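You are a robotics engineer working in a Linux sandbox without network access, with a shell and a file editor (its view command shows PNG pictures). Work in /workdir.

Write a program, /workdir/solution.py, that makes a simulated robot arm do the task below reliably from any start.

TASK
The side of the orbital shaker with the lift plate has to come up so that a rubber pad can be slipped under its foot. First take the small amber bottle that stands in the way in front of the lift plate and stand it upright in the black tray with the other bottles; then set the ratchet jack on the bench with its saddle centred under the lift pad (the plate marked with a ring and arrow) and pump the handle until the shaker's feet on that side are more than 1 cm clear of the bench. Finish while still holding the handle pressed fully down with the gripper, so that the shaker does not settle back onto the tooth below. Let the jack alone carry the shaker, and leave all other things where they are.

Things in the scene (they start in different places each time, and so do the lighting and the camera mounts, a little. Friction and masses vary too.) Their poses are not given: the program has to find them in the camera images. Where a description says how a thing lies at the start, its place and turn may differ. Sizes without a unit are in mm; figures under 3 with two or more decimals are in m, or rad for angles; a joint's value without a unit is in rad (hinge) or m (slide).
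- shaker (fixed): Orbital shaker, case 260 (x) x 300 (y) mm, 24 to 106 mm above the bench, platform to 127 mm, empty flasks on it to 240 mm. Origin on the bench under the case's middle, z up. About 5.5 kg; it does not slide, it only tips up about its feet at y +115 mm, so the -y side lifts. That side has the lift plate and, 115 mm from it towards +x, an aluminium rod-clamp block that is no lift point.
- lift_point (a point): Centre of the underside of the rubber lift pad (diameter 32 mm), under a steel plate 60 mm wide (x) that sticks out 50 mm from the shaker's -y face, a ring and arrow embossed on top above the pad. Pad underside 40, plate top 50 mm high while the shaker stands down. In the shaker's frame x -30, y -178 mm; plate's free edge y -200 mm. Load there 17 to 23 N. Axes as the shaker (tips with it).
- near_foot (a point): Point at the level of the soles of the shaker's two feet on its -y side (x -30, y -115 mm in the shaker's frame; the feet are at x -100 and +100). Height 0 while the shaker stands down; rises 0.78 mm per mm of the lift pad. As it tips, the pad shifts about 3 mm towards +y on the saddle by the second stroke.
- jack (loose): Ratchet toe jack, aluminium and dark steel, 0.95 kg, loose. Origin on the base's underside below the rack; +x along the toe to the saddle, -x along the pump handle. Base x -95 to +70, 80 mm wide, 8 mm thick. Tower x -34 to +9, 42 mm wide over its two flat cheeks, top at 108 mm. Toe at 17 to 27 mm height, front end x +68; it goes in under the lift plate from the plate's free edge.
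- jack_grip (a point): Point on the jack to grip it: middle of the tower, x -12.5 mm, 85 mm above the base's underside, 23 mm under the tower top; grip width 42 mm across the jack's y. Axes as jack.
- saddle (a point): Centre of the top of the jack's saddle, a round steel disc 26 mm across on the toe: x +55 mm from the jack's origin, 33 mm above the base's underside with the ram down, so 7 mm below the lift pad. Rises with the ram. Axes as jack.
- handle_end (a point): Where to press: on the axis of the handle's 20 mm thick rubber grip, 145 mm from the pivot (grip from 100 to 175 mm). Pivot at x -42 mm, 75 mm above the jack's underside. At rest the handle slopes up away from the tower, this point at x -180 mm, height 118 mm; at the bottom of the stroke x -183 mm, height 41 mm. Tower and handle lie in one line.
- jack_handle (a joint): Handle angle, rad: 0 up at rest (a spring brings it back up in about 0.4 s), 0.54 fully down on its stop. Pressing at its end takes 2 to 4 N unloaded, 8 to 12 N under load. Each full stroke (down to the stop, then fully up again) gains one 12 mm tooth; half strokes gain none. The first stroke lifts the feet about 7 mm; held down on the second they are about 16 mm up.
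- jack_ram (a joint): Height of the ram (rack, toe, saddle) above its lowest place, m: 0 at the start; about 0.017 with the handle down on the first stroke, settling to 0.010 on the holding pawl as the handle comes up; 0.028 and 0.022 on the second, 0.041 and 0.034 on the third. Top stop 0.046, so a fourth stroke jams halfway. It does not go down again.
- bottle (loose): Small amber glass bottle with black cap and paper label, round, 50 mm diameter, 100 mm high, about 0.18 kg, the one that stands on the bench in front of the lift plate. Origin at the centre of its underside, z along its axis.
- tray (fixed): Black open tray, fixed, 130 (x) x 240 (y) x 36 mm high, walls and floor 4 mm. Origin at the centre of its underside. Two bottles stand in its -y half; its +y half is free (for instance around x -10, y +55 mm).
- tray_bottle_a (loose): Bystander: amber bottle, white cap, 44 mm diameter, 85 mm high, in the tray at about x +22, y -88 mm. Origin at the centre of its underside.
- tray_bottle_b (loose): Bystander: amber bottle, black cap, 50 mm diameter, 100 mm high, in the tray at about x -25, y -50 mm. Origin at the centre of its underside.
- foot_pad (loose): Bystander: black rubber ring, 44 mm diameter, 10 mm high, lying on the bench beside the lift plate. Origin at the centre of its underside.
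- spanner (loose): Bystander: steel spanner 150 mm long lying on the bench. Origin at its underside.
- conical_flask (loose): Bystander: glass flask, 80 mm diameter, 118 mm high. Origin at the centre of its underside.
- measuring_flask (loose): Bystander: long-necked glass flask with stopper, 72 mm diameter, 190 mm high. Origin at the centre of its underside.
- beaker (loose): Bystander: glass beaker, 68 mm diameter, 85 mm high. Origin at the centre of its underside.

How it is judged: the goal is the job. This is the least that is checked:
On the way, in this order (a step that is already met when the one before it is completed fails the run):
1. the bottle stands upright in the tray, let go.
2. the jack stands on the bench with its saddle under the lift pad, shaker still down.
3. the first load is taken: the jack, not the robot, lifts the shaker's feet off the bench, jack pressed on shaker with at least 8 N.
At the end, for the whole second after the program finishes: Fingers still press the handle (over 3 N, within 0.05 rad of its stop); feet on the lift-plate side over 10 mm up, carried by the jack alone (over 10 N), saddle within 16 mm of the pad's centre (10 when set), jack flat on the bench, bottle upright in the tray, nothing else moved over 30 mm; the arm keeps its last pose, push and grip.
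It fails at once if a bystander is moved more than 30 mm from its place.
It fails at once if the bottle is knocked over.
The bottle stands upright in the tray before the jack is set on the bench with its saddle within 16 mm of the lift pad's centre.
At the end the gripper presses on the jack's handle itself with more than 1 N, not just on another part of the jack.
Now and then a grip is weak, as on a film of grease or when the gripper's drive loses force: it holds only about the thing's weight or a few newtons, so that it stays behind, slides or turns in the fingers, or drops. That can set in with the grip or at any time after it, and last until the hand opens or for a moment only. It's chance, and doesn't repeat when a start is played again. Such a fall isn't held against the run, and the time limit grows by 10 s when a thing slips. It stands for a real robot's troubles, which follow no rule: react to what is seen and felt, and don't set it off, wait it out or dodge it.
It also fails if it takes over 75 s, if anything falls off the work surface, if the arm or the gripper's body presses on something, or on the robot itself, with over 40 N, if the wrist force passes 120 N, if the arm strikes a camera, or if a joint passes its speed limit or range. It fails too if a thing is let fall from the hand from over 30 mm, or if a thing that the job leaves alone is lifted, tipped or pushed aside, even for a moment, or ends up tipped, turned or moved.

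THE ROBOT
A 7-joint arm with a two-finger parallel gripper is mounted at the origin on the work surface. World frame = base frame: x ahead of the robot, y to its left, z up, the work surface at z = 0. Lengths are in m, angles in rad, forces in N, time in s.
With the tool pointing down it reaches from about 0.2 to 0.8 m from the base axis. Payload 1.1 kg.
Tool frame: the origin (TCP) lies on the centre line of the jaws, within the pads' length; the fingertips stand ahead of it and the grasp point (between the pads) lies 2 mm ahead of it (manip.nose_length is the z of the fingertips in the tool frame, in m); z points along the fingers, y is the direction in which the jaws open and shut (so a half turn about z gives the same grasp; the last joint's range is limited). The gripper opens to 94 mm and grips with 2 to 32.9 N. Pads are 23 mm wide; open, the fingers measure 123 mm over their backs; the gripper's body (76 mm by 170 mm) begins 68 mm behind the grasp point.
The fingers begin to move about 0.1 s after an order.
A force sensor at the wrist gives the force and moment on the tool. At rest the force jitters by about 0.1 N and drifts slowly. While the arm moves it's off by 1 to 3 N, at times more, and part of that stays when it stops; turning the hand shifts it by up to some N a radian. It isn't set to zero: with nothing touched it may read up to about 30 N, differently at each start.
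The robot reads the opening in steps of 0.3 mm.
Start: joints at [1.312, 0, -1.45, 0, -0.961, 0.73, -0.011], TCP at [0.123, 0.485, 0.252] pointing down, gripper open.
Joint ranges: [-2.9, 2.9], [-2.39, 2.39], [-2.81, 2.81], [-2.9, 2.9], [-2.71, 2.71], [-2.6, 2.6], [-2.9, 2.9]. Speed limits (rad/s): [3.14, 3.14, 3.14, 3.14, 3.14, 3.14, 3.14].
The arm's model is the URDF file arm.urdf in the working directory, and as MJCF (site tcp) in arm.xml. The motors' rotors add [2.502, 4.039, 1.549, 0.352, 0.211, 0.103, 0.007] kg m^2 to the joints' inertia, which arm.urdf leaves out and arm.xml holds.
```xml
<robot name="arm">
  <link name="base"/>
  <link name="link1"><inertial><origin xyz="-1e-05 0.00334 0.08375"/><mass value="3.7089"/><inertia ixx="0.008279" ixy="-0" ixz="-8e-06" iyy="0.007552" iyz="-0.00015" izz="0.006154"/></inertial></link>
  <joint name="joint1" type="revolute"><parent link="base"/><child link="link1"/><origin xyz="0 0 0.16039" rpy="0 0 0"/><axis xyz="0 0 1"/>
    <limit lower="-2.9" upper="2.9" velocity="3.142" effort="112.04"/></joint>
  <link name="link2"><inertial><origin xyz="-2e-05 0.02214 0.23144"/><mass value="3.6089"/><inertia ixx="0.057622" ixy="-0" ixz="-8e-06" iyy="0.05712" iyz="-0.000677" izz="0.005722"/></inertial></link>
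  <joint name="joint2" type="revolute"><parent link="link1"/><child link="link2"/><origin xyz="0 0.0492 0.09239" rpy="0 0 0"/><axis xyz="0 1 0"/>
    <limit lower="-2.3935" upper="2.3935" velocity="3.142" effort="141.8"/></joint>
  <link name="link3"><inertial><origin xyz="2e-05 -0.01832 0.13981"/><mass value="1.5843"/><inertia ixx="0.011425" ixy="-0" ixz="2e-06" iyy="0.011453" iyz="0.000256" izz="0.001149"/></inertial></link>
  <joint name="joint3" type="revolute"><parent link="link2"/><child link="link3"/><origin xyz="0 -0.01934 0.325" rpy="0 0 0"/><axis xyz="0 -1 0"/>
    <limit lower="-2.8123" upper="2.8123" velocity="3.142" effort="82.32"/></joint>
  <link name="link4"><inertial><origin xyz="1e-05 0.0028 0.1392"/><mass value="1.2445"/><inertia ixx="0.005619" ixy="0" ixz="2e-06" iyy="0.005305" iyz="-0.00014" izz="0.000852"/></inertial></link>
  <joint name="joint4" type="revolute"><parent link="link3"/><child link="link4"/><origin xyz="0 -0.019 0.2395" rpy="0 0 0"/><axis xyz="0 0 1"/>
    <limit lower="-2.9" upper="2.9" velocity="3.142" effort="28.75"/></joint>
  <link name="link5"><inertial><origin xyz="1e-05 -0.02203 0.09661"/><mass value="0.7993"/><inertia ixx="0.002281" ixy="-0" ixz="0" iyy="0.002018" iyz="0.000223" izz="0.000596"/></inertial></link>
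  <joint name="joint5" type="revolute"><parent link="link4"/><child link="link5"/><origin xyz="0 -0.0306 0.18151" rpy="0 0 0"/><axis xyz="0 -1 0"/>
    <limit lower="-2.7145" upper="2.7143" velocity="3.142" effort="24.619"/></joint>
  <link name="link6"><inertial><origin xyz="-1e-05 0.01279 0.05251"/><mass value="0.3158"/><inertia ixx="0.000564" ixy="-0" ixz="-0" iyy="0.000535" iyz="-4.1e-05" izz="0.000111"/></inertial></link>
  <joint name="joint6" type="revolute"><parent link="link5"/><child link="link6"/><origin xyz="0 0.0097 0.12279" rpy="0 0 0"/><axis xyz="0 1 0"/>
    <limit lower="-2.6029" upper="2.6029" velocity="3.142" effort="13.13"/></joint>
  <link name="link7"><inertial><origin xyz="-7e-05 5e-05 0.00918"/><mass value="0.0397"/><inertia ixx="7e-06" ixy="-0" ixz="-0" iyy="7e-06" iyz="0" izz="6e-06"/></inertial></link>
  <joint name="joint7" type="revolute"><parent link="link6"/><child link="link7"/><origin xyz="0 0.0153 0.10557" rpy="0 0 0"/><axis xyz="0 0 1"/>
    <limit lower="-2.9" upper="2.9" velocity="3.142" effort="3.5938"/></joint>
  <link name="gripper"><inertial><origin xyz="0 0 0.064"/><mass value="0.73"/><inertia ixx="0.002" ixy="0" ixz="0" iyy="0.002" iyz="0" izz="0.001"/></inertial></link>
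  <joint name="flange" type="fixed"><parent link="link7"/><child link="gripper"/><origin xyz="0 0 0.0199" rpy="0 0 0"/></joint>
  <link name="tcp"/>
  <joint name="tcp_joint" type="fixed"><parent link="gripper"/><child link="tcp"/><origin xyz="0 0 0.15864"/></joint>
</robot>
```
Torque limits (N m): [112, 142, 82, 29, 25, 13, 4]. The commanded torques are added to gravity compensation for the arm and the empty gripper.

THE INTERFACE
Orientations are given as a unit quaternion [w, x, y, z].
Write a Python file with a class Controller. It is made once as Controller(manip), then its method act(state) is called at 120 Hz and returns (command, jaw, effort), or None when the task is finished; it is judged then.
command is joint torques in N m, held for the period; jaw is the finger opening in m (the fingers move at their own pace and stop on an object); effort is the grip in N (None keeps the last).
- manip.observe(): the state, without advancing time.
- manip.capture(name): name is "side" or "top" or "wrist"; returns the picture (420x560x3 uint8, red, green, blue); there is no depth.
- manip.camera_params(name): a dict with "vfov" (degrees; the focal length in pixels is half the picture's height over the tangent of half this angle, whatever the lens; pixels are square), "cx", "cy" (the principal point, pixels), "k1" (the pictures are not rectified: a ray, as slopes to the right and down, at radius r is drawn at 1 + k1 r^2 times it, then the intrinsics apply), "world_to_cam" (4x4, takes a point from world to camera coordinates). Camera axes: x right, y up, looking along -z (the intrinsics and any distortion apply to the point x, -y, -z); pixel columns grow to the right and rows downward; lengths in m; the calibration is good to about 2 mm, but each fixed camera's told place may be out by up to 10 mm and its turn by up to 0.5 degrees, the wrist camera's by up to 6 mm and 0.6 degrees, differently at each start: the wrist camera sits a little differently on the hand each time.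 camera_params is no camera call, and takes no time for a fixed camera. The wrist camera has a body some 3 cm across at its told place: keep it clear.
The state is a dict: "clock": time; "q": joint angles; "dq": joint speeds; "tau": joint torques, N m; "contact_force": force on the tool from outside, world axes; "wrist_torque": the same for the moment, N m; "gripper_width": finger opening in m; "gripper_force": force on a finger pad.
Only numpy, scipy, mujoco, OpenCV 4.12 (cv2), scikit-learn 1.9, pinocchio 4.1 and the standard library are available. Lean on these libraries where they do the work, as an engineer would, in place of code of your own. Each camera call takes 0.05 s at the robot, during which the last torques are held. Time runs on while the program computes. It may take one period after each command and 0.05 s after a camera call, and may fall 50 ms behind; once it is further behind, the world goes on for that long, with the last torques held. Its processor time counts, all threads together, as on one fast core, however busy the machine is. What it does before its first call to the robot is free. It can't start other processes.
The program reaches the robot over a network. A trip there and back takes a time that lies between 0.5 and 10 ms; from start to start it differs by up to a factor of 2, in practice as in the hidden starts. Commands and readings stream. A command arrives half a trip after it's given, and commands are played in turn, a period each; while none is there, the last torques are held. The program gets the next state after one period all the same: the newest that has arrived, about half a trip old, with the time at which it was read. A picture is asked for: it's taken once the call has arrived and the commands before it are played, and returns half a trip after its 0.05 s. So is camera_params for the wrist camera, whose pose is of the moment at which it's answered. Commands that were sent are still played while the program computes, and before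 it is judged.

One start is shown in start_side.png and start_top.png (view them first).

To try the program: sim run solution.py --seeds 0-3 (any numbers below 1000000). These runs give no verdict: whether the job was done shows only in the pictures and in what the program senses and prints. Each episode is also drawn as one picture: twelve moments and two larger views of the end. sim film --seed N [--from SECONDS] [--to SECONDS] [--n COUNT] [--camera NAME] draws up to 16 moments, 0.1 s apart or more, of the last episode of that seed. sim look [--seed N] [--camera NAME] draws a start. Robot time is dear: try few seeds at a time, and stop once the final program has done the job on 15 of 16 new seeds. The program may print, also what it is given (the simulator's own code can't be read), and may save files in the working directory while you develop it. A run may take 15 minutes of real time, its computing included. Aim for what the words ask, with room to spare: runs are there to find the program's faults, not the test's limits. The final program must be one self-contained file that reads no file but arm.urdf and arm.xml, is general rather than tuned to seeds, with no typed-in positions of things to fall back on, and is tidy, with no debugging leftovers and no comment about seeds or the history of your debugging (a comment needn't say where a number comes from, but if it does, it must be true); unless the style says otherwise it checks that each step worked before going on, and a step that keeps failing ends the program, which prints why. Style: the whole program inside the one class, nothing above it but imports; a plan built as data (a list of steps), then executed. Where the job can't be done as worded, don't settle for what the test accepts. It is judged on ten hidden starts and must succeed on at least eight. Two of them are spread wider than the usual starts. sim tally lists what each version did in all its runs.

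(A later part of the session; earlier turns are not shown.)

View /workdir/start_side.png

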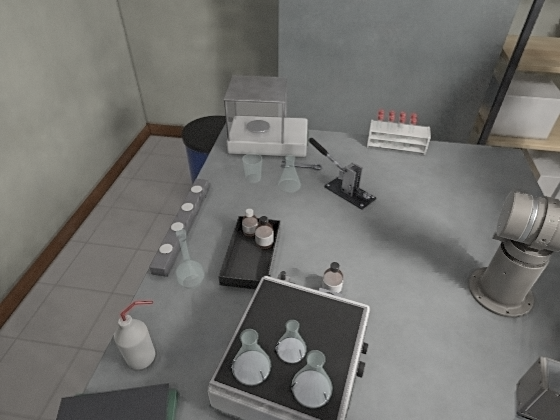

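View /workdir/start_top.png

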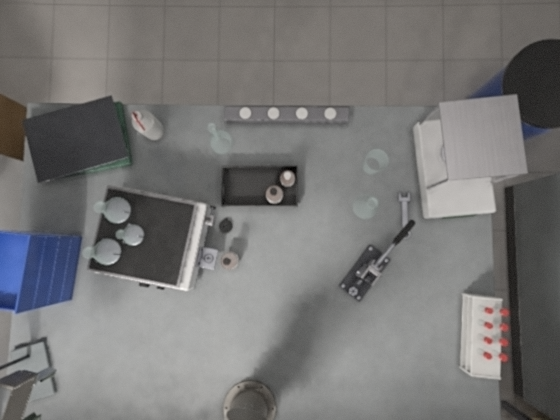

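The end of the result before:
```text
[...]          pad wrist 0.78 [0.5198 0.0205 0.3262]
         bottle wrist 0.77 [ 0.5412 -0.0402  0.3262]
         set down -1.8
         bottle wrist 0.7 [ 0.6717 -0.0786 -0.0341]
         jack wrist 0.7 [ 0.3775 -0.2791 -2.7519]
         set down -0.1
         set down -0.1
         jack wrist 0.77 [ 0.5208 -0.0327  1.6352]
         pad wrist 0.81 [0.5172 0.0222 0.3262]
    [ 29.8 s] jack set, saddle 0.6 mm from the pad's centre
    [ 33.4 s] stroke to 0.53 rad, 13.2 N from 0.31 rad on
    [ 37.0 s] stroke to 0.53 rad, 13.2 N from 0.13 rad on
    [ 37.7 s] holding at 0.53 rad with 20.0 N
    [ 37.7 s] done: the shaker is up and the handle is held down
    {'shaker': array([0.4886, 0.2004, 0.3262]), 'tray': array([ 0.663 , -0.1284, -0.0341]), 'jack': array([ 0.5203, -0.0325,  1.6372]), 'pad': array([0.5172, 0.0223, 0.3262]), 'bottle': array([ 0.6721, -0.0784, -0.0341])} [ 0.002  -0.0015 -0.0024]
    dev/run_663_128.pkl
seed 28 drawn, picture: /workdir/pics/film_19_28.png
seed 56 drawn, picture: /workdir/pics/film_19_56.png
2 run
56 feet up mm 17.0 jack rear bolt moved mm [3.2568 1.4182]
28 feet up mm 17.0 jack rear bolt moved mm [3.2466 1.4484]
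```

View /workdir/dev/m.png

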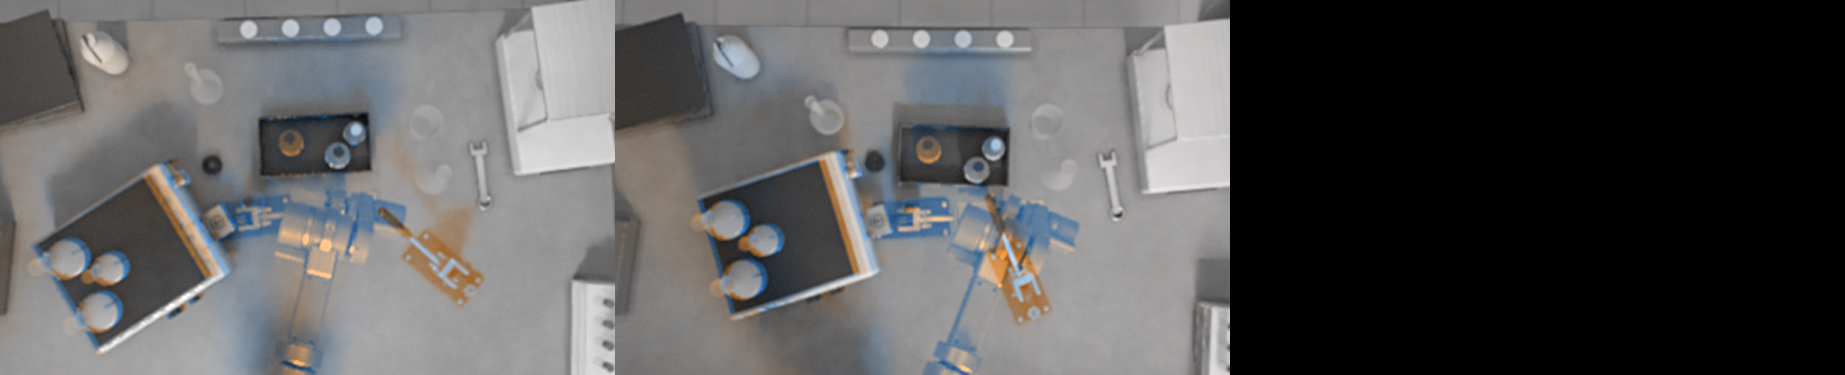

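```bash
cd /workdir; python3 dev/pl.py dev/run_658_105.pkl 8.8 15; cp dev/m.png dev/m3.png;  python3 dev/pl.py dev/run_663_128.pkl 8.8 15; python3 -c "
import cv2,numpy as np
cv2.imwrite('dev/m.png',cv2.resize(np.hstack([cv2.imread('dev/m3.png'),cv2.imread('dev/m.png')]),None,fx=.65,fy=.8,interpolation=cv2.INTER_AREA))"; sed -n 130,500p solution.py
```

View /workdir/dev/m.png

```text

    def say(self, text):
        print(f"[{self.state['clock']:5.1f} s] {text}")

    # ------------------------------------------------------------------ steps: looking

    def survey(self):
        """Rough poses of all things from the top camera."""
        view = yield from self.picture("top")
        for name in ("shaker", "tray", "jack"):
            self.find_anywhere(view, name)
        shaker, tray = self.poses["shaker"], self.poses["tray"]
        if self.redness(view, tray, 1) > self.redness(view, tray, -1):
            tray[2] = self.wrap(tray[2] + np.pi)
        self.poses["pad"] = np.r_[self.to_world(shaker, self.PAD), shaker[2]]
        self.poses["bottle"] = self.poses["pad"].copy()
        self.find_near(view, "bottle", 0.14, step=0.003)

    def calibrate(self):
        """Fits the wrist camera's mount to three views of the ring, then corrects the rough poses."""
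        pad = self.poses["pad"]
        stations = [
            self.look_pose(self.to_world(pad, [-0.12, 0]), pad[2] + np.pi / 2, 0.0),
            self.look_pose(pad[:2], pad[2], 0.0),
            self.look_pose(self.poses["bottle"][:2], self.bottle_heading(), 0.0),
        ]
        yield from self.rise(self.TRAVEL_Z)
        yield from self.move(self.at_height(self.TRAVEL_Z, stations[0]))
        sightings = []
        for station in stations:
            yield from self.move(station)
            view = yield from self.picture("wrist")
            self.find_near(view, "pad", 0.045, step=0.001)
            sightings.append((view, self.edges(view, "pad", self.poses["pad"], 2)))
        self.fit_mount(sightings)
        top_error = self.poses["pad"][:2] - self.to_world(self.poses["shaker"], self.PAD)
        for name in ("shaker", "tray", "jack", "bottle"):
            self.poses[name][:2] += top_error

    def look_at(self, name, station, span, turn=0.0):
        """Measures a thing with the wrist camera; if it is not there, seeks it from the top."""
        yield from self.rise(0.16)
        yield from self.move(station)
        view = yield from self.picture("wrist")
        try:
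            self.find_near(view, name, span, turn, step=0.002)
        except self.Fault:
            yield from self.rise(self.TRAVEL_Z)
            yield from self.move(self.at_height(self.TRAVEL_Z, self.home))
            view = yield from self.picture("top")
            if name == "jack":
                self.find_anywhere(view, name)
            else:
                self.find_near(view, name, 0.2, step=0.003)
            yield from self.move(self.at_height(self.TRAVEL_Z, station))
            raise
        return view

    # ------------------------------------------------------------------ steps: bottle

    def bottle_heading(self):
        """Jaws parallel to the shaker's face, camera away from it."""
        return self.poses["shaker"][2] - np.pi / 2

    def bottle_in_tray(self):
        x, y = self.to_local(self.poses["tray"], self.poses["bottle"][:2])
        return abs(x) < 0.04 and -0.02 < y < 0.095

    def find_bottle(self):
        station = self.look_pose(self.poses["bottle"][:2], self.bottle_heading(), 0.0)
        yield from self.look_at("bottle", station, 0.05)

    def grip_bottle(self):
        pose = np.r_[self.poses["bottle"][:2], self.BOTTLE_GRIP_Z, self.bottle_heading()]
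        yield from self.grip("bottle", pose, self.BOTTLE_WIDTH, 25.0)

    def bottle_route(self, start, end):
        """The flattest curve that needs the least lift, as its control points, and that lift."""
        obstacles = (("tray", self.TRAY_BOTTLES_BOX, 0.127), ("shaker", self.SHAKER_BOX, 0.127),
                     ("shaker", self.CLAMP_BOX, 0.127), ("jack", self.JACK_BOX, 0.14))
        aside = self.rotation(self.azimuth(end - start))[:, 1]
        routes = []
        for bend in np.linspace(-0.24, 0.24, 25):
            for share in (0.5, 0.75):
                points = np.array([start, start + share * (end - start) + bend * aside, end])
                path = self.curve(points, np.linspace(0, 1, 40)[:, None])
                lifts = [height + 0.015 for name, box, height in obstacles
                         if self.clearance(path, self.poses[name], box) < 0.04]
                routes.append((max(lifts, default=self.BOTTLE_LIFT), abs(bend), share, points))
        lift, _, _, points = min(routes, key=lambda route: route[:3])
        return points, lift

    def carry_bottle(self):
        """To the tray, as low as what lies on the way allows."""
        tray = self.poses["tray"]
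        points, lift = self.bottle_route(self.target[:2], self.to_world(tray, self.TRAY_FREE_SPOT))
        height = self.BOTTLE_GRIP_Z + lift
        poses = np.c_[points, np.full(3, height), np.linspace(self.target[3], tray[2] - np.pi / 2, 3)]
        duration = max(1.0, 6.5 * np.linalg.norm(np.diff(points, axis=0), axis=1).sum())
        yield from self.carry(poses[0])
        if (yield from self.follow(lambda u: self.curve(poses, u), duration, self.slipped)):
            yield from self.fingers_settle()
            if self.holding():  # put it down only where there is known to be room: at either end
                shares = np.linspace(0, 1, 1000)
                here = shares[np.linalg.norm(self.curve(poses, shares[:, None]) - self.target, axis=1).argmin()]
                way = (1 - here) if self.box_distance(self.target[:2], tray, self.TRAY_BOX) == 0 else -here
                yield from self.follow(lambda u: self.curve(poses, here + u * way), 0.5 + abs(way) * duration)
            raise self.Fault("the bottle slipped")
        yield from self.set_down(self.BOTTLE_GRIP_Z + self.TRAY_FLOOR)
        yield from self.let_go()

    def check_bottle(self):
        station = self.look_pose(self.poses["bottle"][:2], self.target[3], 0.0)
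        yield from self.look_at("bottle", station, 0.04)
        if not self.bottle_in_tray():
            raise self.Fault("the bottle is not in the tray")

    # ------------------------------------------------------------------ steps: jack

    def jack_goal(self):
        """Saddle under the pad, square to the plate unless the handle would meet the tray."""
        pad = self.poses["pad"]
        handle = np.c_[np.linspace(-0.28, -0.05, 12), np.zeros(12)] + self.SADDLE
        best, best_room = None, -1.0
        for skew in np.radians(sorted(range(-25, 26, 5), key=abs)):
            yaw = pad[2] + np.pi / 2 + skew
            goal = np.r_[pad[:2] - self.rotation(yaw) @ self.SADDLE, yaw]
            room = min(self.clearance(self.to_world(goal, handle), self.poses["tray"], self.TRAY_BOX), 0.055)
            if room > best_room:
                best, best_room = goal, room
        return best

    def jack_at_plate(self):
        jack, goal = self.poses["jack"], self.jack_goal()
        x, y = self.to_local(goal, jack[:2])
        return x > -0.09 and abs(y) < 0.04 and abs(self.wrap(jack[2] - goal[2])) < 0.5

    def jack_headings(self):
        """Hand headings at the jack and at its goal that need the least turning."""
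        jack, goal = self.poses["jack"], self.jack_goal()
        options = []
        for flip in (0, np.pi):
            twists = [self.wrap(p[2] + flip - self.azimuth(p)) for p in (jack, goal)]
            start, end = twists[0] + self.azimuth(jack), twists[1] + self.azimuth(goal)
            strain = max(0.0, np.abs(twists).max() - (self.MAX_TWIST - 0.25))
            options.append((50 * strain + abs(end - start) + 0.3 * abs(start - self.target[3]), start, end))
        return min(options)[1:]

    def jack_station(self, heading, lead):
        return self.look_pose(self.to_world(self.poses["jack"], self.JACK_GRIP), heading, lead)

    def find_jack(self):
        yield from self.look_at("jack", self.jack_station(self.jack_headings()[0], 0.025), 0.05, 0.45)

    def grip_jack(self):
        heading, self.goal_heading = self.jack_headings()
        pose = np.r_[self.to_world(self.poses["jack"], self.JACK_GRIP), self.JACK_GRIP_Z, heading]
        yield from self.grip("jack", pose, self.JACK_WIDTH, 32.9)

    def jack_hand_pose(self, back):
        """Hand pose that has the jack on the bench `back` short of its goal."""
        return np.r_[self.to_world(self.jack_goal(), self.JACK_GRIP - [back, 0]), self.JACK_GRIP_Z, self.goal_heading]

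    def turning_spot(self, start, end):
        """Nearest place, on the robot's side of the glassware, where the handle can swing round."""
        angles = np.linspace(-1.2, 1.2, 49)
        spots = 0.42 * np.c_[np.cos(angles), np.sin(angles)]
        cost = np.linalg.norm(spots - start, axis=1) + np.linalg.norm(spots - end, axis=1)
        cost += 10 * np.maximum(0, self.to_local(self.jack_goal(), spots)[:, 0] + 0.08)  # well short of the plate
        for name, box, room in (("shaker", self.SHAKER_BOX, 0.27), ("tray", self.TRAY_BOX, 0.13)):
            cost += [10 * max(0, room - self.clearance(spot[None], self.poses[name], box)) for spot in spots]
        return spots[cost.argmin()]

    def carry_jack(self):
        """Low over the bench to just in front of the plate, where it must touch down level."""
        height = self.JACK_GRIP_Z + 0.02
        front = self.at_height(height, self.jack_hand_pose(0.065))
        spot = self.turning_spot(self.target[:2], front[:2])
        yield from self.lift_jack(height)
        yield from self.carry(np.r_[spot, height, self.target[3]])
        yield from self.carry(np.r_[spot, height, front[3]])
        yield from self.carry(front)
        early = yield from self.set_down(self.JACK_GRIP_Z)
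        if early > 0.002:
            raise self.Fault(f"the jack has shifted in the fingers, it touched down {early * 1000:.0f} mm early")

    def lift_jack(self, height):
        self.push[2] = self.JACK_WEIGHT
        yield from self.move(self.at_height(height), speed=0.1)
        yield from self.wait(0.15)
        if self.slipped():
            raise self.Fault("the jack did not come up with the hand")

    def slide_jack_in(self):
        """The saddle has 7 mm of room under the pad, so the jack goes in just off the bench."""
        height = self.JACK_GRIP_Z + 0.003
        yield from self.lift_jack(height)
        yield from self.carry(self.at_height(height, self.jack_hand_pose(0.0)), speed=0.1, bump=14.0)
        yield from self.set_down(self.JACK_GRIP_Z)
        yield from self.let_go()

    def check_jack(self):
        """Measures jack and ring in one picture."""
        heading = self.poses["jack"][2] - np.pi / 2
        view = yield from self.look_at("jack", self.jack_station(heading, 0.0), 0.03, 0.2)
        self.find_near(view, "pad", 0.01, step=0.001)
        miss = np.linalg.norm(self.to_world(self.poses["jack"], self.SADDLE) - self.poses["pad"][:2])
        if miss > 0.004 or abs(self.wrap(self.poses["jack"][2] - self.jack_goal()[2])) > 0.1:
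            raise self.Fault(f"the jack is out of place, its saddle {miss * 1000:.1f} mm off the pad's centre")
        self.say(f"jack set, saddle {miss * 1000:.1f} mm from the pad's centre")

    # ------------------------------------------------------------------ steps: pumping

    def press_pose(self, angle, shift=0.0):
        """Hand pose with the shut fingertips on top of the handle's grip at a handle angle."""
        jack = self.poses["jack"]
        slope = self.HANDLE_SLOPE - angle
        x = -0.042 - 0.145 * np.cos(slope) + 0.01 * np.sin(slope) + shift
        z = 0.075 + 0.145 * np.sin(slope) + 0.01 * np.cos(slope)
        return np.r_[self.to_world(jack, [x, 0]), z + self.manip.nose_length, jack[2] - np.pi / 2]

    def handle_angle(self):
        """The handle's angle as the fingertips' height tells it."""
        return self.HANDLE_SLOPE - np.arcsin((self.hand()[2, 3] - self.manip.nose_length - 0.085) / 0.145)

    def pump(self):
        """Strokes until the load sets in early: then a tooth was held, and the feet end 16 mm up."""
        self.jaw, self.effort = 0.0, 30.0
        above = self.press_pose(self.HANDLE_CLEAR)
        yield from self.rise(0.18)
        yield from self.move(self.at_height(0.18, above))
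        yield from self.move(above, speed=0.2)
        for _ in range(3):
            yield from self.tare()
            bottom, onset, load = yield from self.stroke()
            self.say(f"stroke to {self.handle_angle():.2f} rad, {load:.1f} N from {onset:.2f} rad on")
            if onset < self.HANDLE_EARLY:
                yield from self.hold_handle(load)
                return
            yield from self.follow(lambda u: self.drive_handle(bottom + u * (self.HANDLE_CLEAR - bottom)), 1.0)
            yield from self.wait(0.2)
        raise self.Fault("the jack does not hold the shaker between strokes")

    def drive_handle(self, angle):
        """Next pose on the handle's arc; it gives way along the handle so as not to drag the jack."""
        along = self.felt()[:2] @ self.rotation(self.poses["jack"][2])[:, 0]
        self.give = np.clip(self.give + 0.0015 * self.DT * (along - np.clip(along, -1.5, 1.5)), -0.008, 0.008)
        self.push[2] = -0.8 * np.clip(self.slow_force[2] - self.force_zero[2], 0, 14)
        self.stroke_log.append((self.handle_angle(), self.felt()[2]))
        return self.press_pose(angle, self.give)

    def stroke(self):
        """Presses to the stop; returns the angle there, the angle where the load set in, and the load."""
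        self.stroke_log = []
        start, angle = self.HANDLE_CLEAR, self.HANDLE_STOP - 0.04
        blocked = yield from self.follow(lambda u: self.drive_handle(start + u * (angle - start)), 1.6,
                                         lambda: self.felt()[2] > 24)
        if blocked:
            raise self.Fault(f"the handle is blocked at {self.handle_angle():.2f} rad")
        angles, forces = np.array(self.stroke_log).T
        load = np.median(forces[angles > 0.38])
        if load < 5:
            raise self.Fault("the jack takes no load")
        while self.felt()[2] < load + self.EXTRA_PRESS or self.handle_angle() < self.HANDLE_STOP - 0.03:
            angle += 0.07 * self.DT
            if angle > self.HANDLE_STOP + 0.08 or self.felt()[2] > 28:
                raise self.Fault(f"the handle's stop was not met, at {self.handle_angle():.2f} rad")
            self.target = self.drive_handle(angle)
            yield
        yield from self.wait(0.15)
        return angle, angles[forces < 0.55 * load].max(), load

    def hold_handle(self, load):
        """Hands over to a steady push and checks that it keeps the handle on its stop."""
        bottom = self.handle_angle()
        self.push[2] = -(load + self.EXTRA_PRESS)
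        self.resting = True
        yield from self.wait(0.7)
        self.say(f"holding at {self.handle_angle():.2f} rad with {self.felt()[2]:.1f} N")
        if self.felt()[2] < load + 2 or abs(self.handle_angle() - bottom) > 0.02:
            raise self.Fault("the handle does not stay pressed on its stop")

    # ------------------------------------------------------------------ handling

    def grip(self, name, pose, width, effort):
        self.jaw = width + 0.024
        yield from self.move(self.at_height(0.16, pose))
        yield from self.tare()
        if (yield from self.move(pose, speed=0.25, until=lambda: self.felt()[2] > 10)):
            raise self.Fault(f"the fingers ran into something on the way down to the {name}")
        yield from self.tare()
        self.jaw, self.effort = 0.0, effort
        yield from self.fingers_settle()
        self.grip_width = self.state["gripper_width"]
        if abs(self.grip_width - width) > 0.004:
            raise self.Fault(f"the fingers shut to {self.grip_width * 1000:.0f} mm, not on the {name}")
        self.held = name
        self.grip_z = pose[2]
        self.yaw_in_hand = self.poses[name][2] - pose[3]

    def holding(self):
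        return self.held is not None and self.state["gripper_width"] > 0.012

    def slipped(self):
        """The grip has gone weak, the opening has changed, or the bench bears the jack."""
        if self.state["gripper_force"] < 0.3 * self.effort:
            return True
        if abs(self.state["gripper_width"] - self.grip_width) > 0.002:
            return True
        return self.held == "jack" and self.force_zero[2] - self.slow_force[2] < 0.4 * self.JACK_WEIGHT

    def carry(self, pose, speed=0.25, bump=BUMP):
        if (yield from self.move(pose, speed, self.slipped, bump)):
            raise self.Fault(f"the {self.held} slipped")

    def set_down(self, height):
        """Lowers the held thing until it bears; returns how far above `height` that was."""
        yield from self.wait(0.1)
        free = self.force[2]

        def bears():
            return self.force[2] - free > 6.0 or not self.holding()

        if self.target[2] > height + 0.008:
            yield from self.move(self.at_height(height + 0.005), 0.1, bears)
        while not bears() and self.target[2] > height - 0.003:
            self.target[2] -= 0.012 * self.DT
            yield
        self.push[:] = 0
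        self.target[2] = self.hand()[2, 3]
        return self.target[2] - height

    def let_go(self):
        """Opens, notes where the thing was left and rises clear of it."""
        if self.held:
            yaw = self.target[3] + self.yaw_in_hand
            offset = self.rotation(yaw) @ self.JACK_GRIP if self.held == "jack" else 0
            self.poses[self.held] = np.r_[self.target[:2] - offset, self.wrap(yaw)]
        self.held = None
        self.push[:] = 0
        if self.state["gripper_width"] > 0.003:
            self.jaw = 0.074
            yield from self.fingers_settle()
        yield from self.rise(0.16)

    def recover(self):
        """Puts down whatever is still in the fingers and frees the hand."""
        self.resting = False
        try:
            if self.holding():
                yield from self.set_down(self.grip_z)
            yield from self.let_go()
        except self.Fault as fault:
            self.say(f"while freeing the hand: {fault}")

    def fingers_settle(self):
        widths = []
        while len(widths) < 30 or (np.ptp(widths[-10:]) > 0.0005 and len(widths) < 240):
            widths.append(self.state["gripper_width"])
            yield

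    def tare(self):
        yield from self.wait(0.15)
        self.force_zero = self.slow_force.copy()

    def felt(self):
        return self.force - self.force_zero

    # ------------------------------------------------------------------ motion

    def begin(self, state):
```

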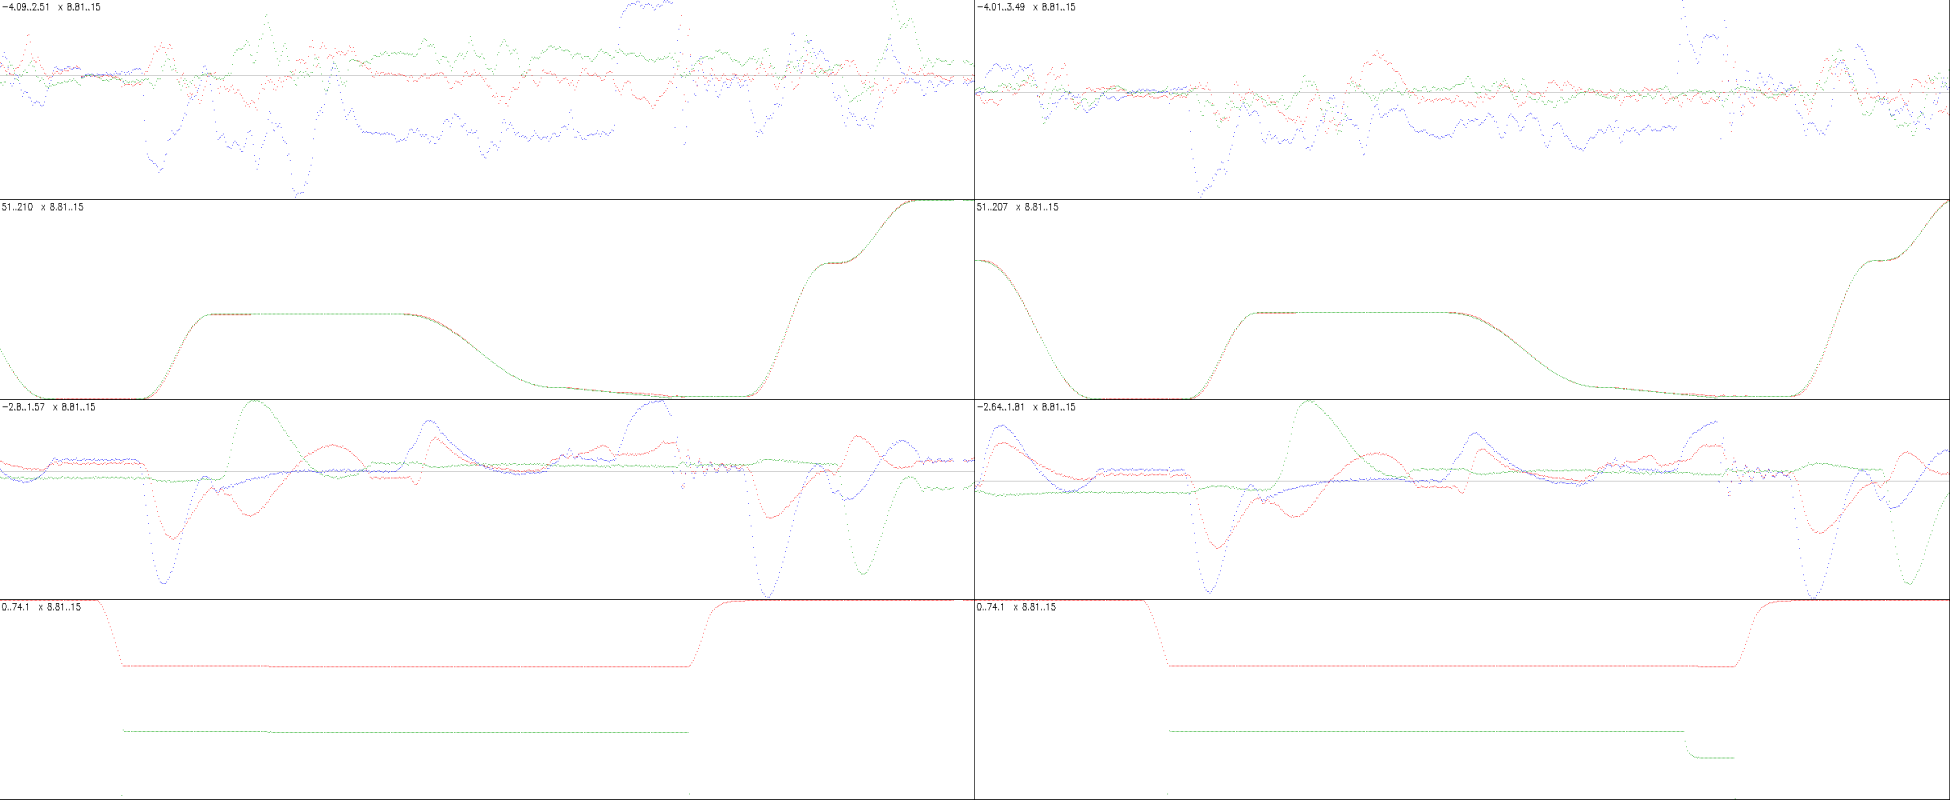

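```bash
cd /workdir; python3 - <<'E'
s=open('solution.py').read()
def R(a,b):
    global s
    assert s.count(a)==1,a
    s=s.replace(a,b)
R("yield from self.carry(poses[0])","yield from self.carry(poses[0], speed=0.16)")
R("abs(x) < 0.04 and -0.02 < y < 0.095","abs(x) < 0.045 and -0.02 < y < 0.1")
R("self.jack_goal()[2])) > 0.1:","self.jack_goal()[2])) > 0.12:")
R('''        try:
            if self.holding():
                yield from self.set_down(self.grip_z)
            yield from self.let_go()
        except self.Fault as fault:
            self.say(f"while freeing the hand: {fault}")
''','''        motions = [self.set_down(self.grip_z)] if self.holding() else []
        for motion in [*motions, self.let_go()]:
            try:
                yield from motion
            except self.Fault as fault:
                self.say(f"while freeing the hand: {fault}")
''')
R('''        swing = self.azimuth(pose) - self.azimuth(start)
        turn = max(abs(swing) / 1.6, abs(change[3] - swing) / (1.7 if self.held else 2.3))
''','''        swing = 10 * np.diff(self.azimuth(np.linspace(start, pose, 11).T))
        turn = max(np.abs(swing).max() / 1.9, np.abs(change[3] - swing).max() / (1.7 if self.held else 2.3))
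''')
R('''        self.held = None
        self.push = np.zeros(3)''','''        self.held = None
        self.grip_width = self.grip_z = self.yaw_in_hand = self.goal_heading = None
        self.push = np.zeros(3)''')
R("(measured, but for joint 4)","(measured, except for joint 4)")
R('"""Opens, notes where the thing was left and rises clear of it."""','"""Notes where the thing is left, opens unless the fingers are empty, and rises clear."""')
R('"""Presses to the stop; returns the angle there, the angle where the load set in, and the load."""','"""Presses to the stop; returns the last angle ordered, the angle where the load set in, and the load."""')
open('solution.py','w').write(s)
E
awk 'length>120' solution.py; sed -n '/def begin/,$p' solution.py | head -150 | tail -80 >/dev/null; sim run solution.py --seeds 200-203
```

```text
seed 200: ran (39.45 s, 0.54 s of it while the program computed)
  peaks (forces smoothed over 0.04 s; joint_speed as a share of its limit): {'wrist_N': 19.99, 'joint_speed': 0.73}
  printed:
    [ 22.3 s] 'carry jack' failed: the jack has shifted in the fingers, it touched down 3 mm early
    [ 30.3 s] jack set, saddle 0.7 mm from the pad's centre
    [ 33.8 s] stroke to 0.53 rad, 12.7 N from 0.31 rad on
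    [ 37.5 s] stroke to 0.53 rad, 12.9 N from 0.13 rad on
    [ 38.1 s] holding at 0.53 rad with 20.4 N
    [ 38.1 s] done: the shaker is up and the handle is held down
seed 201: ran (35.99 s, 0.36 s of it while the program computed)
  peaks (forces smoothed over 0.04 s; joint_speed as a share of its limit): {'wrist_N': 19.62, 'joint_speed': 0.73}
  printed:
    [ 26.8 s] jack set, saddle 0.6 mm from the pad's centre
    [ 30.4 s] stroke to 0.53 rad, 12.2 N from 0.31 rad on
    [ 34.0 s] stroke to 0.53 rad, 12.2 N from 0.13 rad on
    [ 34.7 s] holding at 0.53 rad with 19.6 N
    [ 34.7 s] done: the shaker is up and the handle is held down
seed 202: ran (39.55 s, 0.4 s of it while the program computed)
  peaks (forces smoothed over 0.04 s; joint_speed as a share of its limit): {'wrist_N': 18.71, 'joint_speed': 0.73}
  printed:
    [ 22.4 s] 'carry jack' failed: the jack has shifted in the fingers, it touched down 6 mm early
    [ 30.4 s] jack set, saddle 0.9 mm from the pad's centre
    [ 33.9 s] stroke to 0.53 rad, 11.6 N from 0.31 rad on
    [ 37.5 s] stroke to 0.53 rad, 11.5 N from 0.12 rad on
    [ 38.2 s] holding at 0.53 rad with 18.5 N
    [ 38.2 s] done: the shaker is up and the handle is held down
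seed 203: ran (41.53 s, 0.41 s of it while the program computed)
  peaks (forces smoothed over 0.04 s; joint_speed as a share of its limit): {'wrist_N': 20.7, 'joint_speed': 0.73}
  printed:
    [ 32.3 s] jack set, saddle 0.3 mm from the pad's centre
    [ 35.9 s] stroke to 0.53 rad, 13.3 N from 0.31 rad on
    [ 39.5 s] stroke to 0.53 rad, 13.6 N from 0.14 rad on
    [ 40.2 s] holding at 0.53 rad with 20.8 N
    [ 40.2 s] done: the shaker is up and the handle is held down
seed 200 drawn, picture: /workdir/pics/film_23_200.png
seed 201 drawn, picture: /workdir/pics/film_23_201.png
seed 202 drawn, picture: /workdir/pics/film_23_202.png
seed 203 drawn, picture: /workdir/pics/film_23_203.png
4 run
```

```bash
cd /workdir; sim run solution.py --seeds 204-209 | grep -v "stroke to 0.53"
```

View /workdir/pics/film_23_202.png

```text
seed 204: ran (38.61 s, 0.36 s of it while the program computed)
  peaks (forces smoothed over 0.04 s; joint_speed as a share of its limit): {'wrist_N': 19.38, 'joint_speed': 0.73}
  printed:
    [ 29.5 s] jack set, saddle 0.3 mm from the pad's centre
    [ 37.3 s] holding at 0.53 rad with 19.8 N
    [ 37.3 s] done: the shaker is up and the handle is held down
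seed 205: ran (36.51 s, 0.47 s of it while the program computed)
  peaks (forces smoothed over 0.04 s; joint_speed as a share of its limit): {'wrist_N': 20.12, 'joint_speed': 0.73}
  printed:
    [ 27.2 s] jack set, saddle 0.5 mm from the pad's centre
    [ 35.2 s] holding at 0.53 rad with 20.4 N
    [ 35.2 s] done: the shaker is up and the handle is held down
seed 206: ran (35.18 s, 0.4 s of it while the program computed)
  peaks (forces smoothed over 0.04 s; joint_speed as a share of its limit): {'wrist_N': 20.98, 'joint_speed': 0.73}
  printed:
    [ 26.0 s] jack set, saddle 0.4 mm from the pad's centre
    [ 33.9 s] holding at 0.53 rad with 21.1 N
    [ 33.9 s] done: the shaker is up and the handle is held down
seed 207: ran (40.47 s, 0.41 s of it while the program computed)
  peaks (forces smoothed over 0.04 s; joint_speed as a share of its limit): {'wrist_N': 19.6, 'joint_speed': 0.73}
  printed:
    [ 31.2 s] jack set, saddle 1.2 mm from the pad's centre
    [ 39.2 s] holding at 0.53 rad with 19.6 N
    [ 39.2 s] done: the shaker is up and the handle is held down
seed 208: ran (40.69 s, 0.31 s of it while the program computed)
  peaks (forces smoothed over 0.04 s; joint_speed as a share of its limit): {'wrist_N': 20.02, 'joint_speed': 0.73}
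  printed:
    [ 31.4 s] jack set, saddle 0.7 mm from the pad's centre
    [ 39.4 s] holding at 0.53 rad with 20.6 N
    [ 39.4 s] done: the shaker is up and the handle is held down
seed 209: ran (37.47 s, 0.39 s of it while the program computed)
  peaks (forces smoothed over 0.04 s; joint_speed as a share of its limit): {'wrist_N': 18.63, 'joint_speed': 0.73}
  printed:
    [ 28.3 s] jack set, saddle 0.6 mm from the pad's centre
    [ 36.2 s] holding at 0.53 rad with 18.7 N
    [ 36.2 s] done: the shaker is up and the handle is held down
seed 204 drawn, picture: /workdir/pics/film_29_204.png
seed 205 drawn, picture: /workdir/pics/film_29_205.png
seed 206 drawn, picture: /workdir/pics/film_29_206.png
seed 207 drawn, picture: /workdir/pics/film_29_207.png
seed 208 drawn, picture: /workdir/pics/film_29_208.png
seed 209 drawn, picture: /workdir/pics/film_29_209.png
6 run
```

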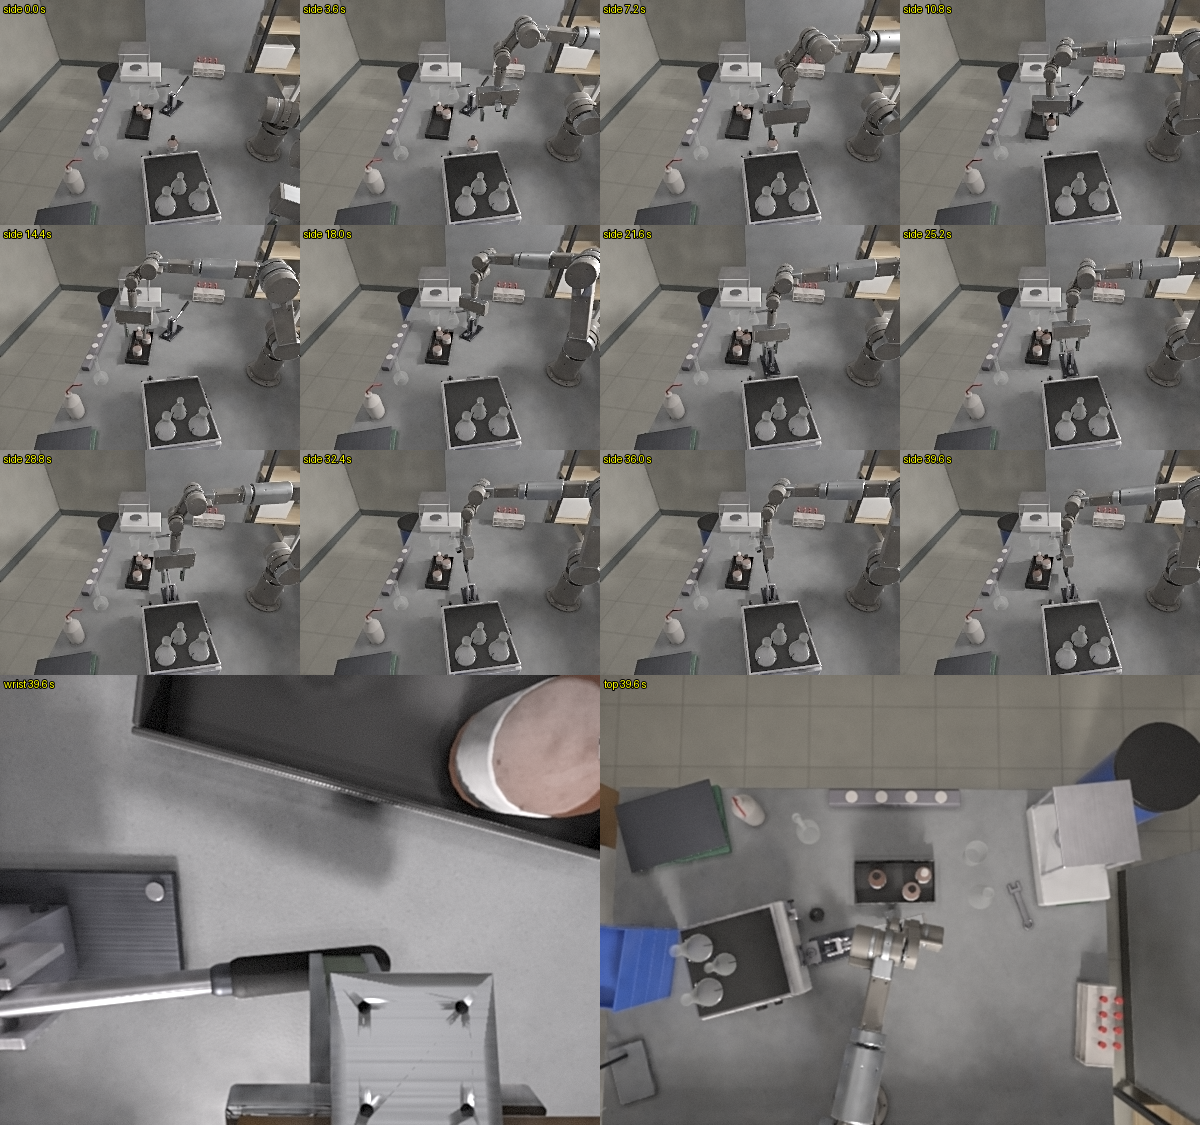

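```bash
cd /workdir; sim run solution.py --seeds 210-215 | grep -v "drawn"; for s in $(seq 200 215); do p=$(sim look --seed $s --camera top | awk '{print $2}'); mv $p dev/top_$s.png; done
python3 - <<'E'
import cv2,numpy as np,glob
rows=[]
for s in range(200,216):
    f=cv2.imread(glob.glob(f'pics/film_*_{s}.png')[0],0);A=cv2.imread(f'dev/top_{s}.png',0);B=cv2.resize(f[675:,600:],(560,420),interpolation=cv2.INTER_CUBIC)
    r=cv2.resize(np.dstack([A,A//2+B//2,B])[100:330,70:450],None,fx=1.3,fy=1.3,interpolation=cv2.INTER_CUBIC);cv2.putText(r,str(s),(5,20),0,.6,(0,255,0));rows.append(r)
cv2.imwrite('dev/m.png',np.vstack([np.hstack(rows[i:i+4]) for i in range(0,16,4)]))
E
sim tally
```

View /workdir/dev/m.png

```text
seed 210: ran (40.83 s, 0.72 s of it while the program computed)
  peaks (forces smoothed over 0.04 s; joint_speed as a share of its limit): {'wrist_N': 19.09, 'joint_speed': 0.73}
  printed:
    [ 31.7 s] jack set, saddle 0.3 mm from the pad's centre
    [ 35.2 s] stroke to 0.53 rad, 11.8 N from 0.31 rad on
    [ 38.8 s] stroke to 0.53 rad, 11.6 N from 0.13 rad on
    [ 39.5 s] holding at 0.53 rad with 19.3 N
    [ 39.5 s] done: the shaker is up and the handle is held down
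seed 211: ran (39.22 s, 0.58 s of it while the program computed)
  peaks (forces smoothed over 0.04 s; joint_speed as a share of its limit): {'wrist_N': 19.1, 'joint_speed': 0.73}
  printed:
    [ 30.1 s] jack set, saddle 0.2 mm from the pad's centre
    [ 33.6 s] stroke to 0.53 rad, 12.0 N from 0.31 rad on
    [ 37.2 s] stroke to 0.53 rad, 12.5 N from 0.13 rad on
    [ 37.9 s] holding at 0.53 rad with 19.6 N
    [ 37.9 s] done: the shaker is up and the handle is held down
seed 212: ran (40.68 s, 0.57 s of it while the program computed)
  peaks (forces smoothed over 0.04 s; joint_speed as a share of its limit): {'wrist_N': 20.44, 'joint_speed': 0.73}
  printed:
    [ 23.4 s] 'carry jack' failed: the jack has shifted in the fingers, it touched down 3 mm early
    [ 31.4 s] jack set, saddle 1.0 mm from the pad's centre
    [ 35.0 s] stroke to 0.53 rad, 13.3 N from 0.32 rad on
    [ 38.7 s] stroke to 0.53 rad, 13.4 N from 0.13 rad on
    [ 39.4 s] holding at 0.53 rad with 20.4 N
    [ 39.4 s] done: the shaker is up and the handle is held down
seed 213: ran (36.29 s, 0.63 s of it while the program computed)
  peaks (forces smoothed over 0.04 s; joint_speed as a share of its limit): {'wrist_N': 18.59, 'joint_speed': 0.73}
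  printed:
    [ 27.2 s] jack set, saddle 0.3 mm from the pad's centre
    [ 30.7 s] stroke to 0.53 rad, 10.8 N from 0.31 rad on
    [ 34.3 s] stroke to 0.53 rad, 10.9 N from 0.12 rad on
    [ 35.0 s] holding at 0.53 rad with 18.2 N
    [ 35.0 s] done: the shaker is up and the handle is held down
seed 214: ran (40.33 s, 0.32 s of it while the program computed)
  peaks (forces smoothed over 0.04 s; joint_speed as a share of its limit): {'wrist_N': 20.55, 'joint_speed': 0.73}
  printed:
    [ 31.1 s] jack set, saddle 0.1 mm from the pad's centre
    [ 34.6 s] stroke to 0.53 rad, 13.0 N from 0.31 rad on
    [ 38.3 s] stroke to 0.53 rad, 13.5 N from 0.13 rad on
    [ 39.0 s] holding at 0.53 rad with 20.8 N
    [ 39.0 s] done: the shaker is up and the handle is held down
seed 215: ran (46.38 s, 0.42 s of it while the program computed)
  peaks (forces smoothed over 0.04 s; joint_speed as a share of its limit): {'wrist_N': 28.73, 'joint_speed': 0.73}
  printed:
    [  9.9 s] 'carry bottle' failed: the bottle slipped
    [ 37.1 s] jack set, saddle 0.2 mm from the pad's centre
    [ 40.7 s] stroke to 0.53 rad, 13.3 N from 0.31 rad on
    [ 44.4 s] stroke to 0.53 rad, 13.6 N from 0.13 rad on
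    [ 45.1 s] holding at 0.53 rad with 20.8 N
    [ 45.1 s] done: the shaker is up and the handle is held down
6 run
version 1, dev/p0.py: 1 runs, on seeds 0; peak wrist force 0 N, highest fall 0 mm, largest shift of a thing to be left alone 0 mm
version 2, dev/p1.py: 2 runs, on seeds 0-1; peak wrist force 1 N, highest fall 0 mm, largest shift of a thing to be left alone 0 mm
version 3, dev/t.py: 1 runs, on seeds 0; peak wrist force 11 N, highest fall 0 mm, largest shift of a thing to be left alone 0 mm
version 4, dev/t.py: 1 runs, on seeds 1; peak wrist force 34 N, highest fall 0 mm, largest shift of a thing to be left alone 0 mm
version 5, dev/t.py: 2 runs, on seeds 27,60; peak wrist force 22 N, highest fall 0 mm, largest shift of a thing to be left alone 0 mm
version 6, dev/t.py: 6 runs, on seeds 100-105; peak wrist force 21 N, highest fall 0 mm, largest shift of a thing to be left alone 0 mm
version 7, dev/t.py: 1 runs, on seeds 103; peak wrist force 3 N, highest fall 113 mm, largest shift of a thing to be left alone 0 mm
version 8, dev/t.py: 1 runs, on seeds 106; peak wrist force 20 N, highest fall 0 mm, largest shift of a thing to be left alone 0 mm
version 9, dev/t.py: 1 runs, on seeds 103; peak wrist force 19 N, highest fall 0 mm, largest shift of a thing to be left alone 0 mm
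version 10, dev/t.py: 1 runs, on seeds 107; peak wrist force 20 N, highest fall 46 mm, largest shift of a thing to be left alone 0 mm
version 11, dev/t.py: 2 runs, on seeds 28,56; peak wrist force 20 N, highest fall 0 mm, largest shift of a thing to be left alone 0 mm
version 12, solution.py as it stands: 16 runs, on seeds 200-215; peak wrist force 29 N, highest fall 0 mm, largest shift of a thing to be left alone 0 mm
```

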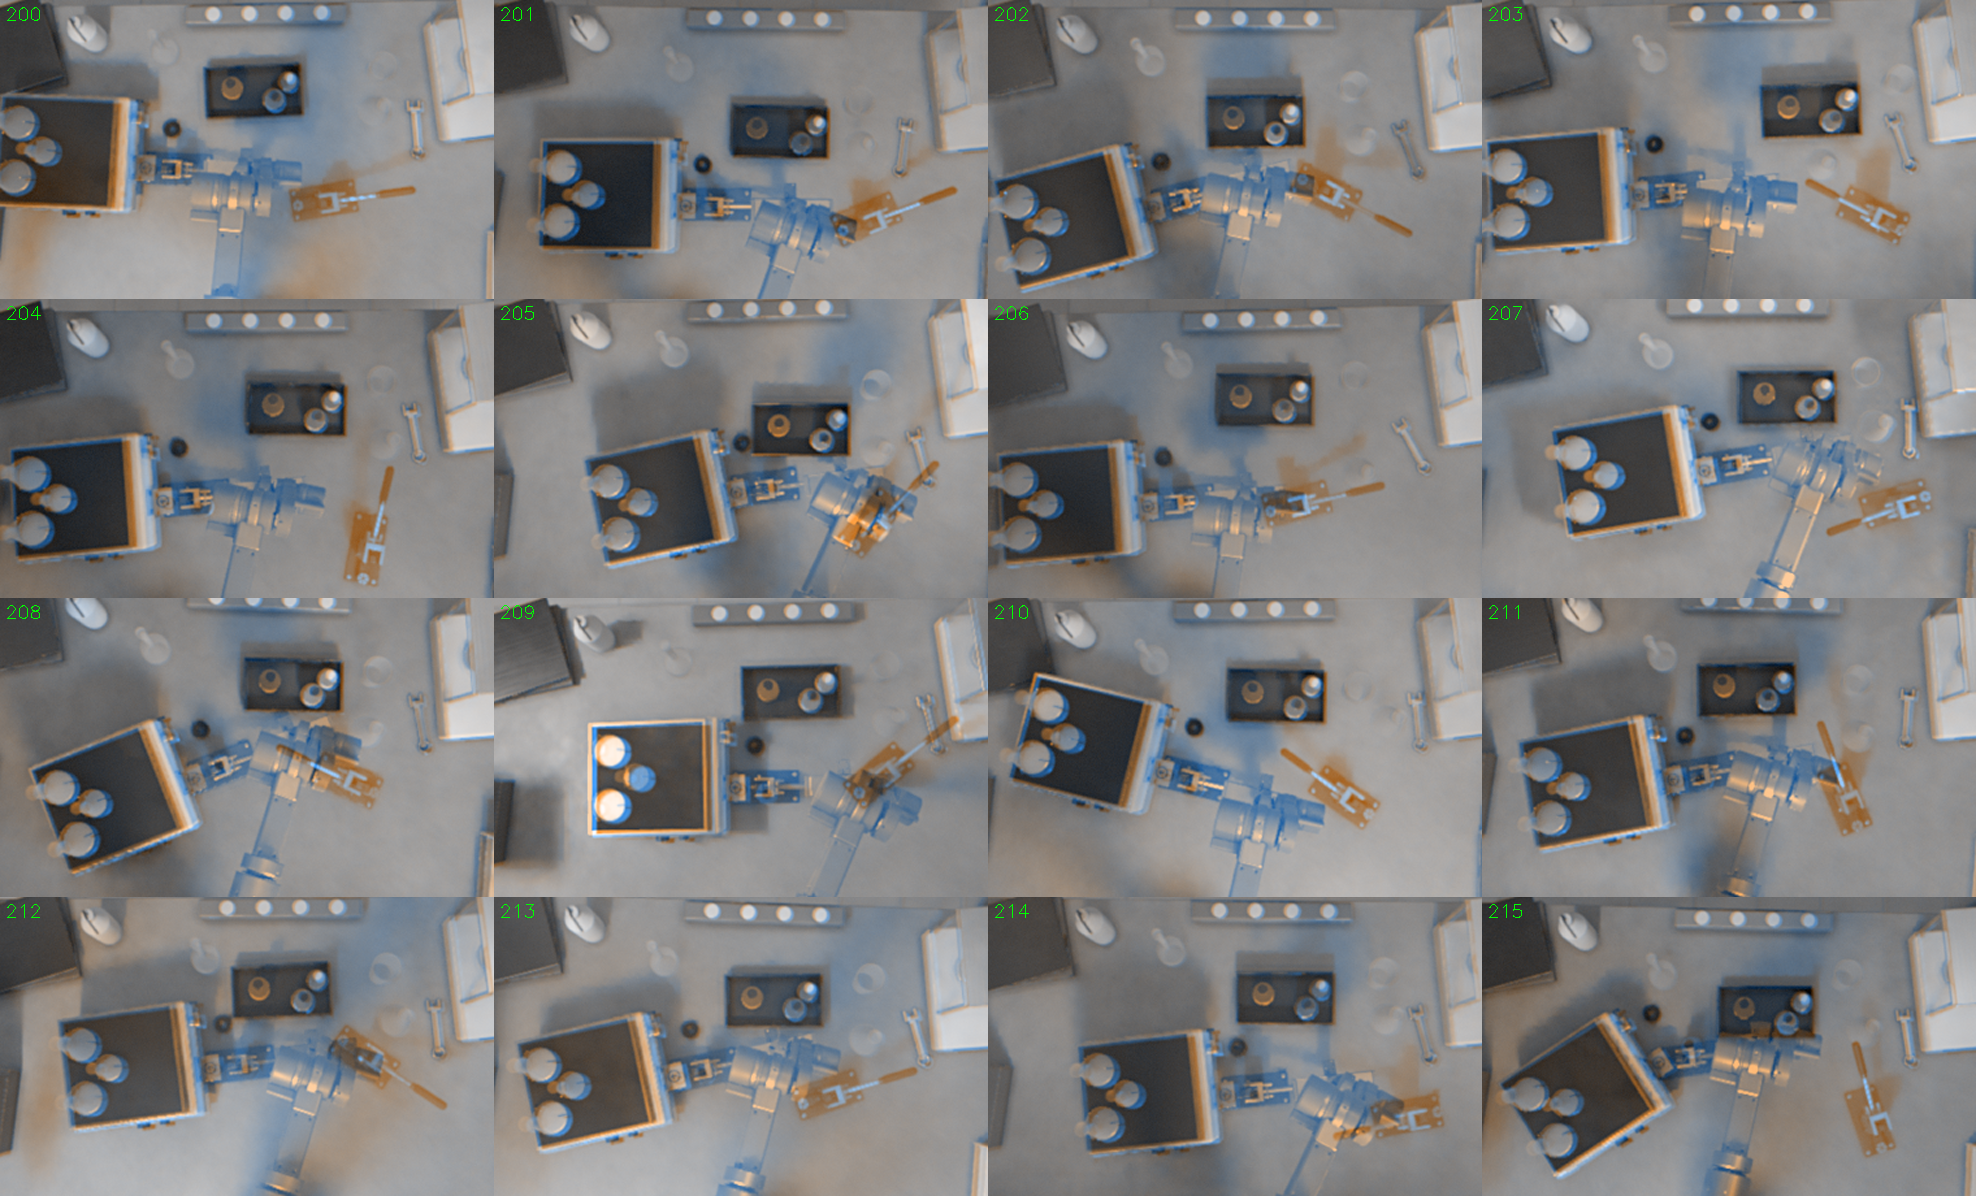

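```bash
cd /workdir; p=$(sim film --seed 215 --from 9.3 --to 10.8 --n 12 --camera wrist | awk '{print $2}'); cp $p dev/m.png; grep -n -i "seed\|debug\|pickle\|open(" solution.py; head -7 solution.py; grep -c "" solution.py; grep -n "^[a-zA-Z]" solution.py
```

View /workdir/dev/m.png

```text
import cv2
import mujoco
import numpy as np
from scipy.optimize import least_squares


class Controller:
830
1:import cv2
2:import mujoco
3:import numpy as np
4:from scipy.optimize import least_squares
7:class Controller:
```

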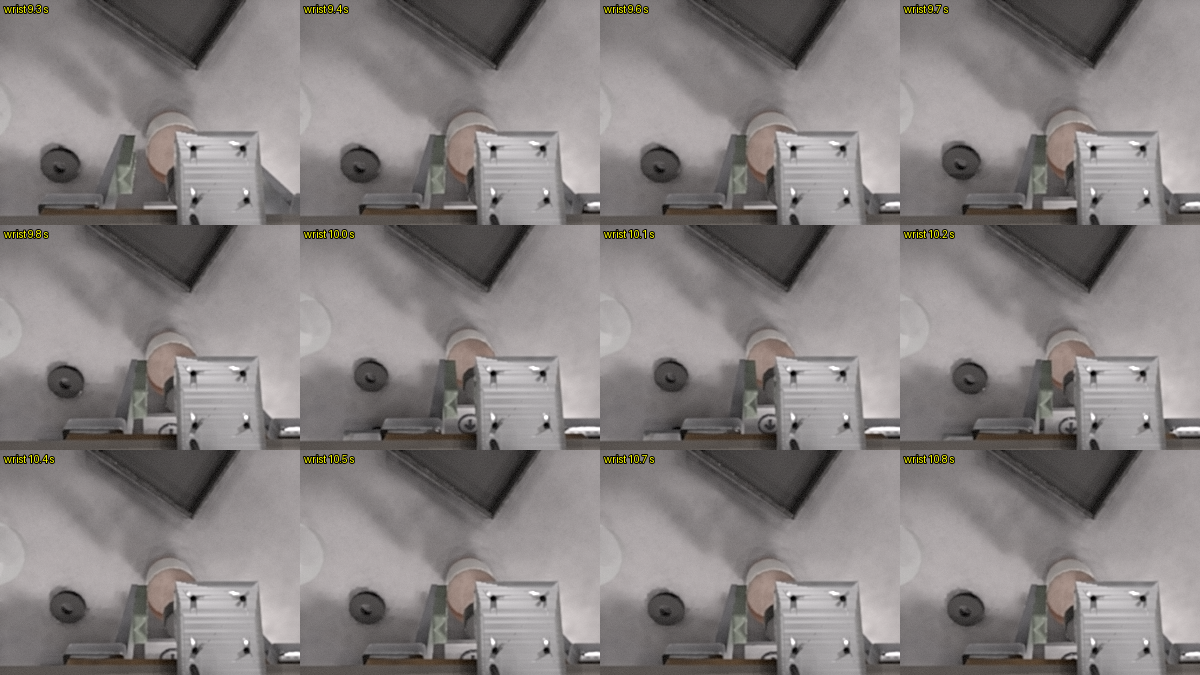

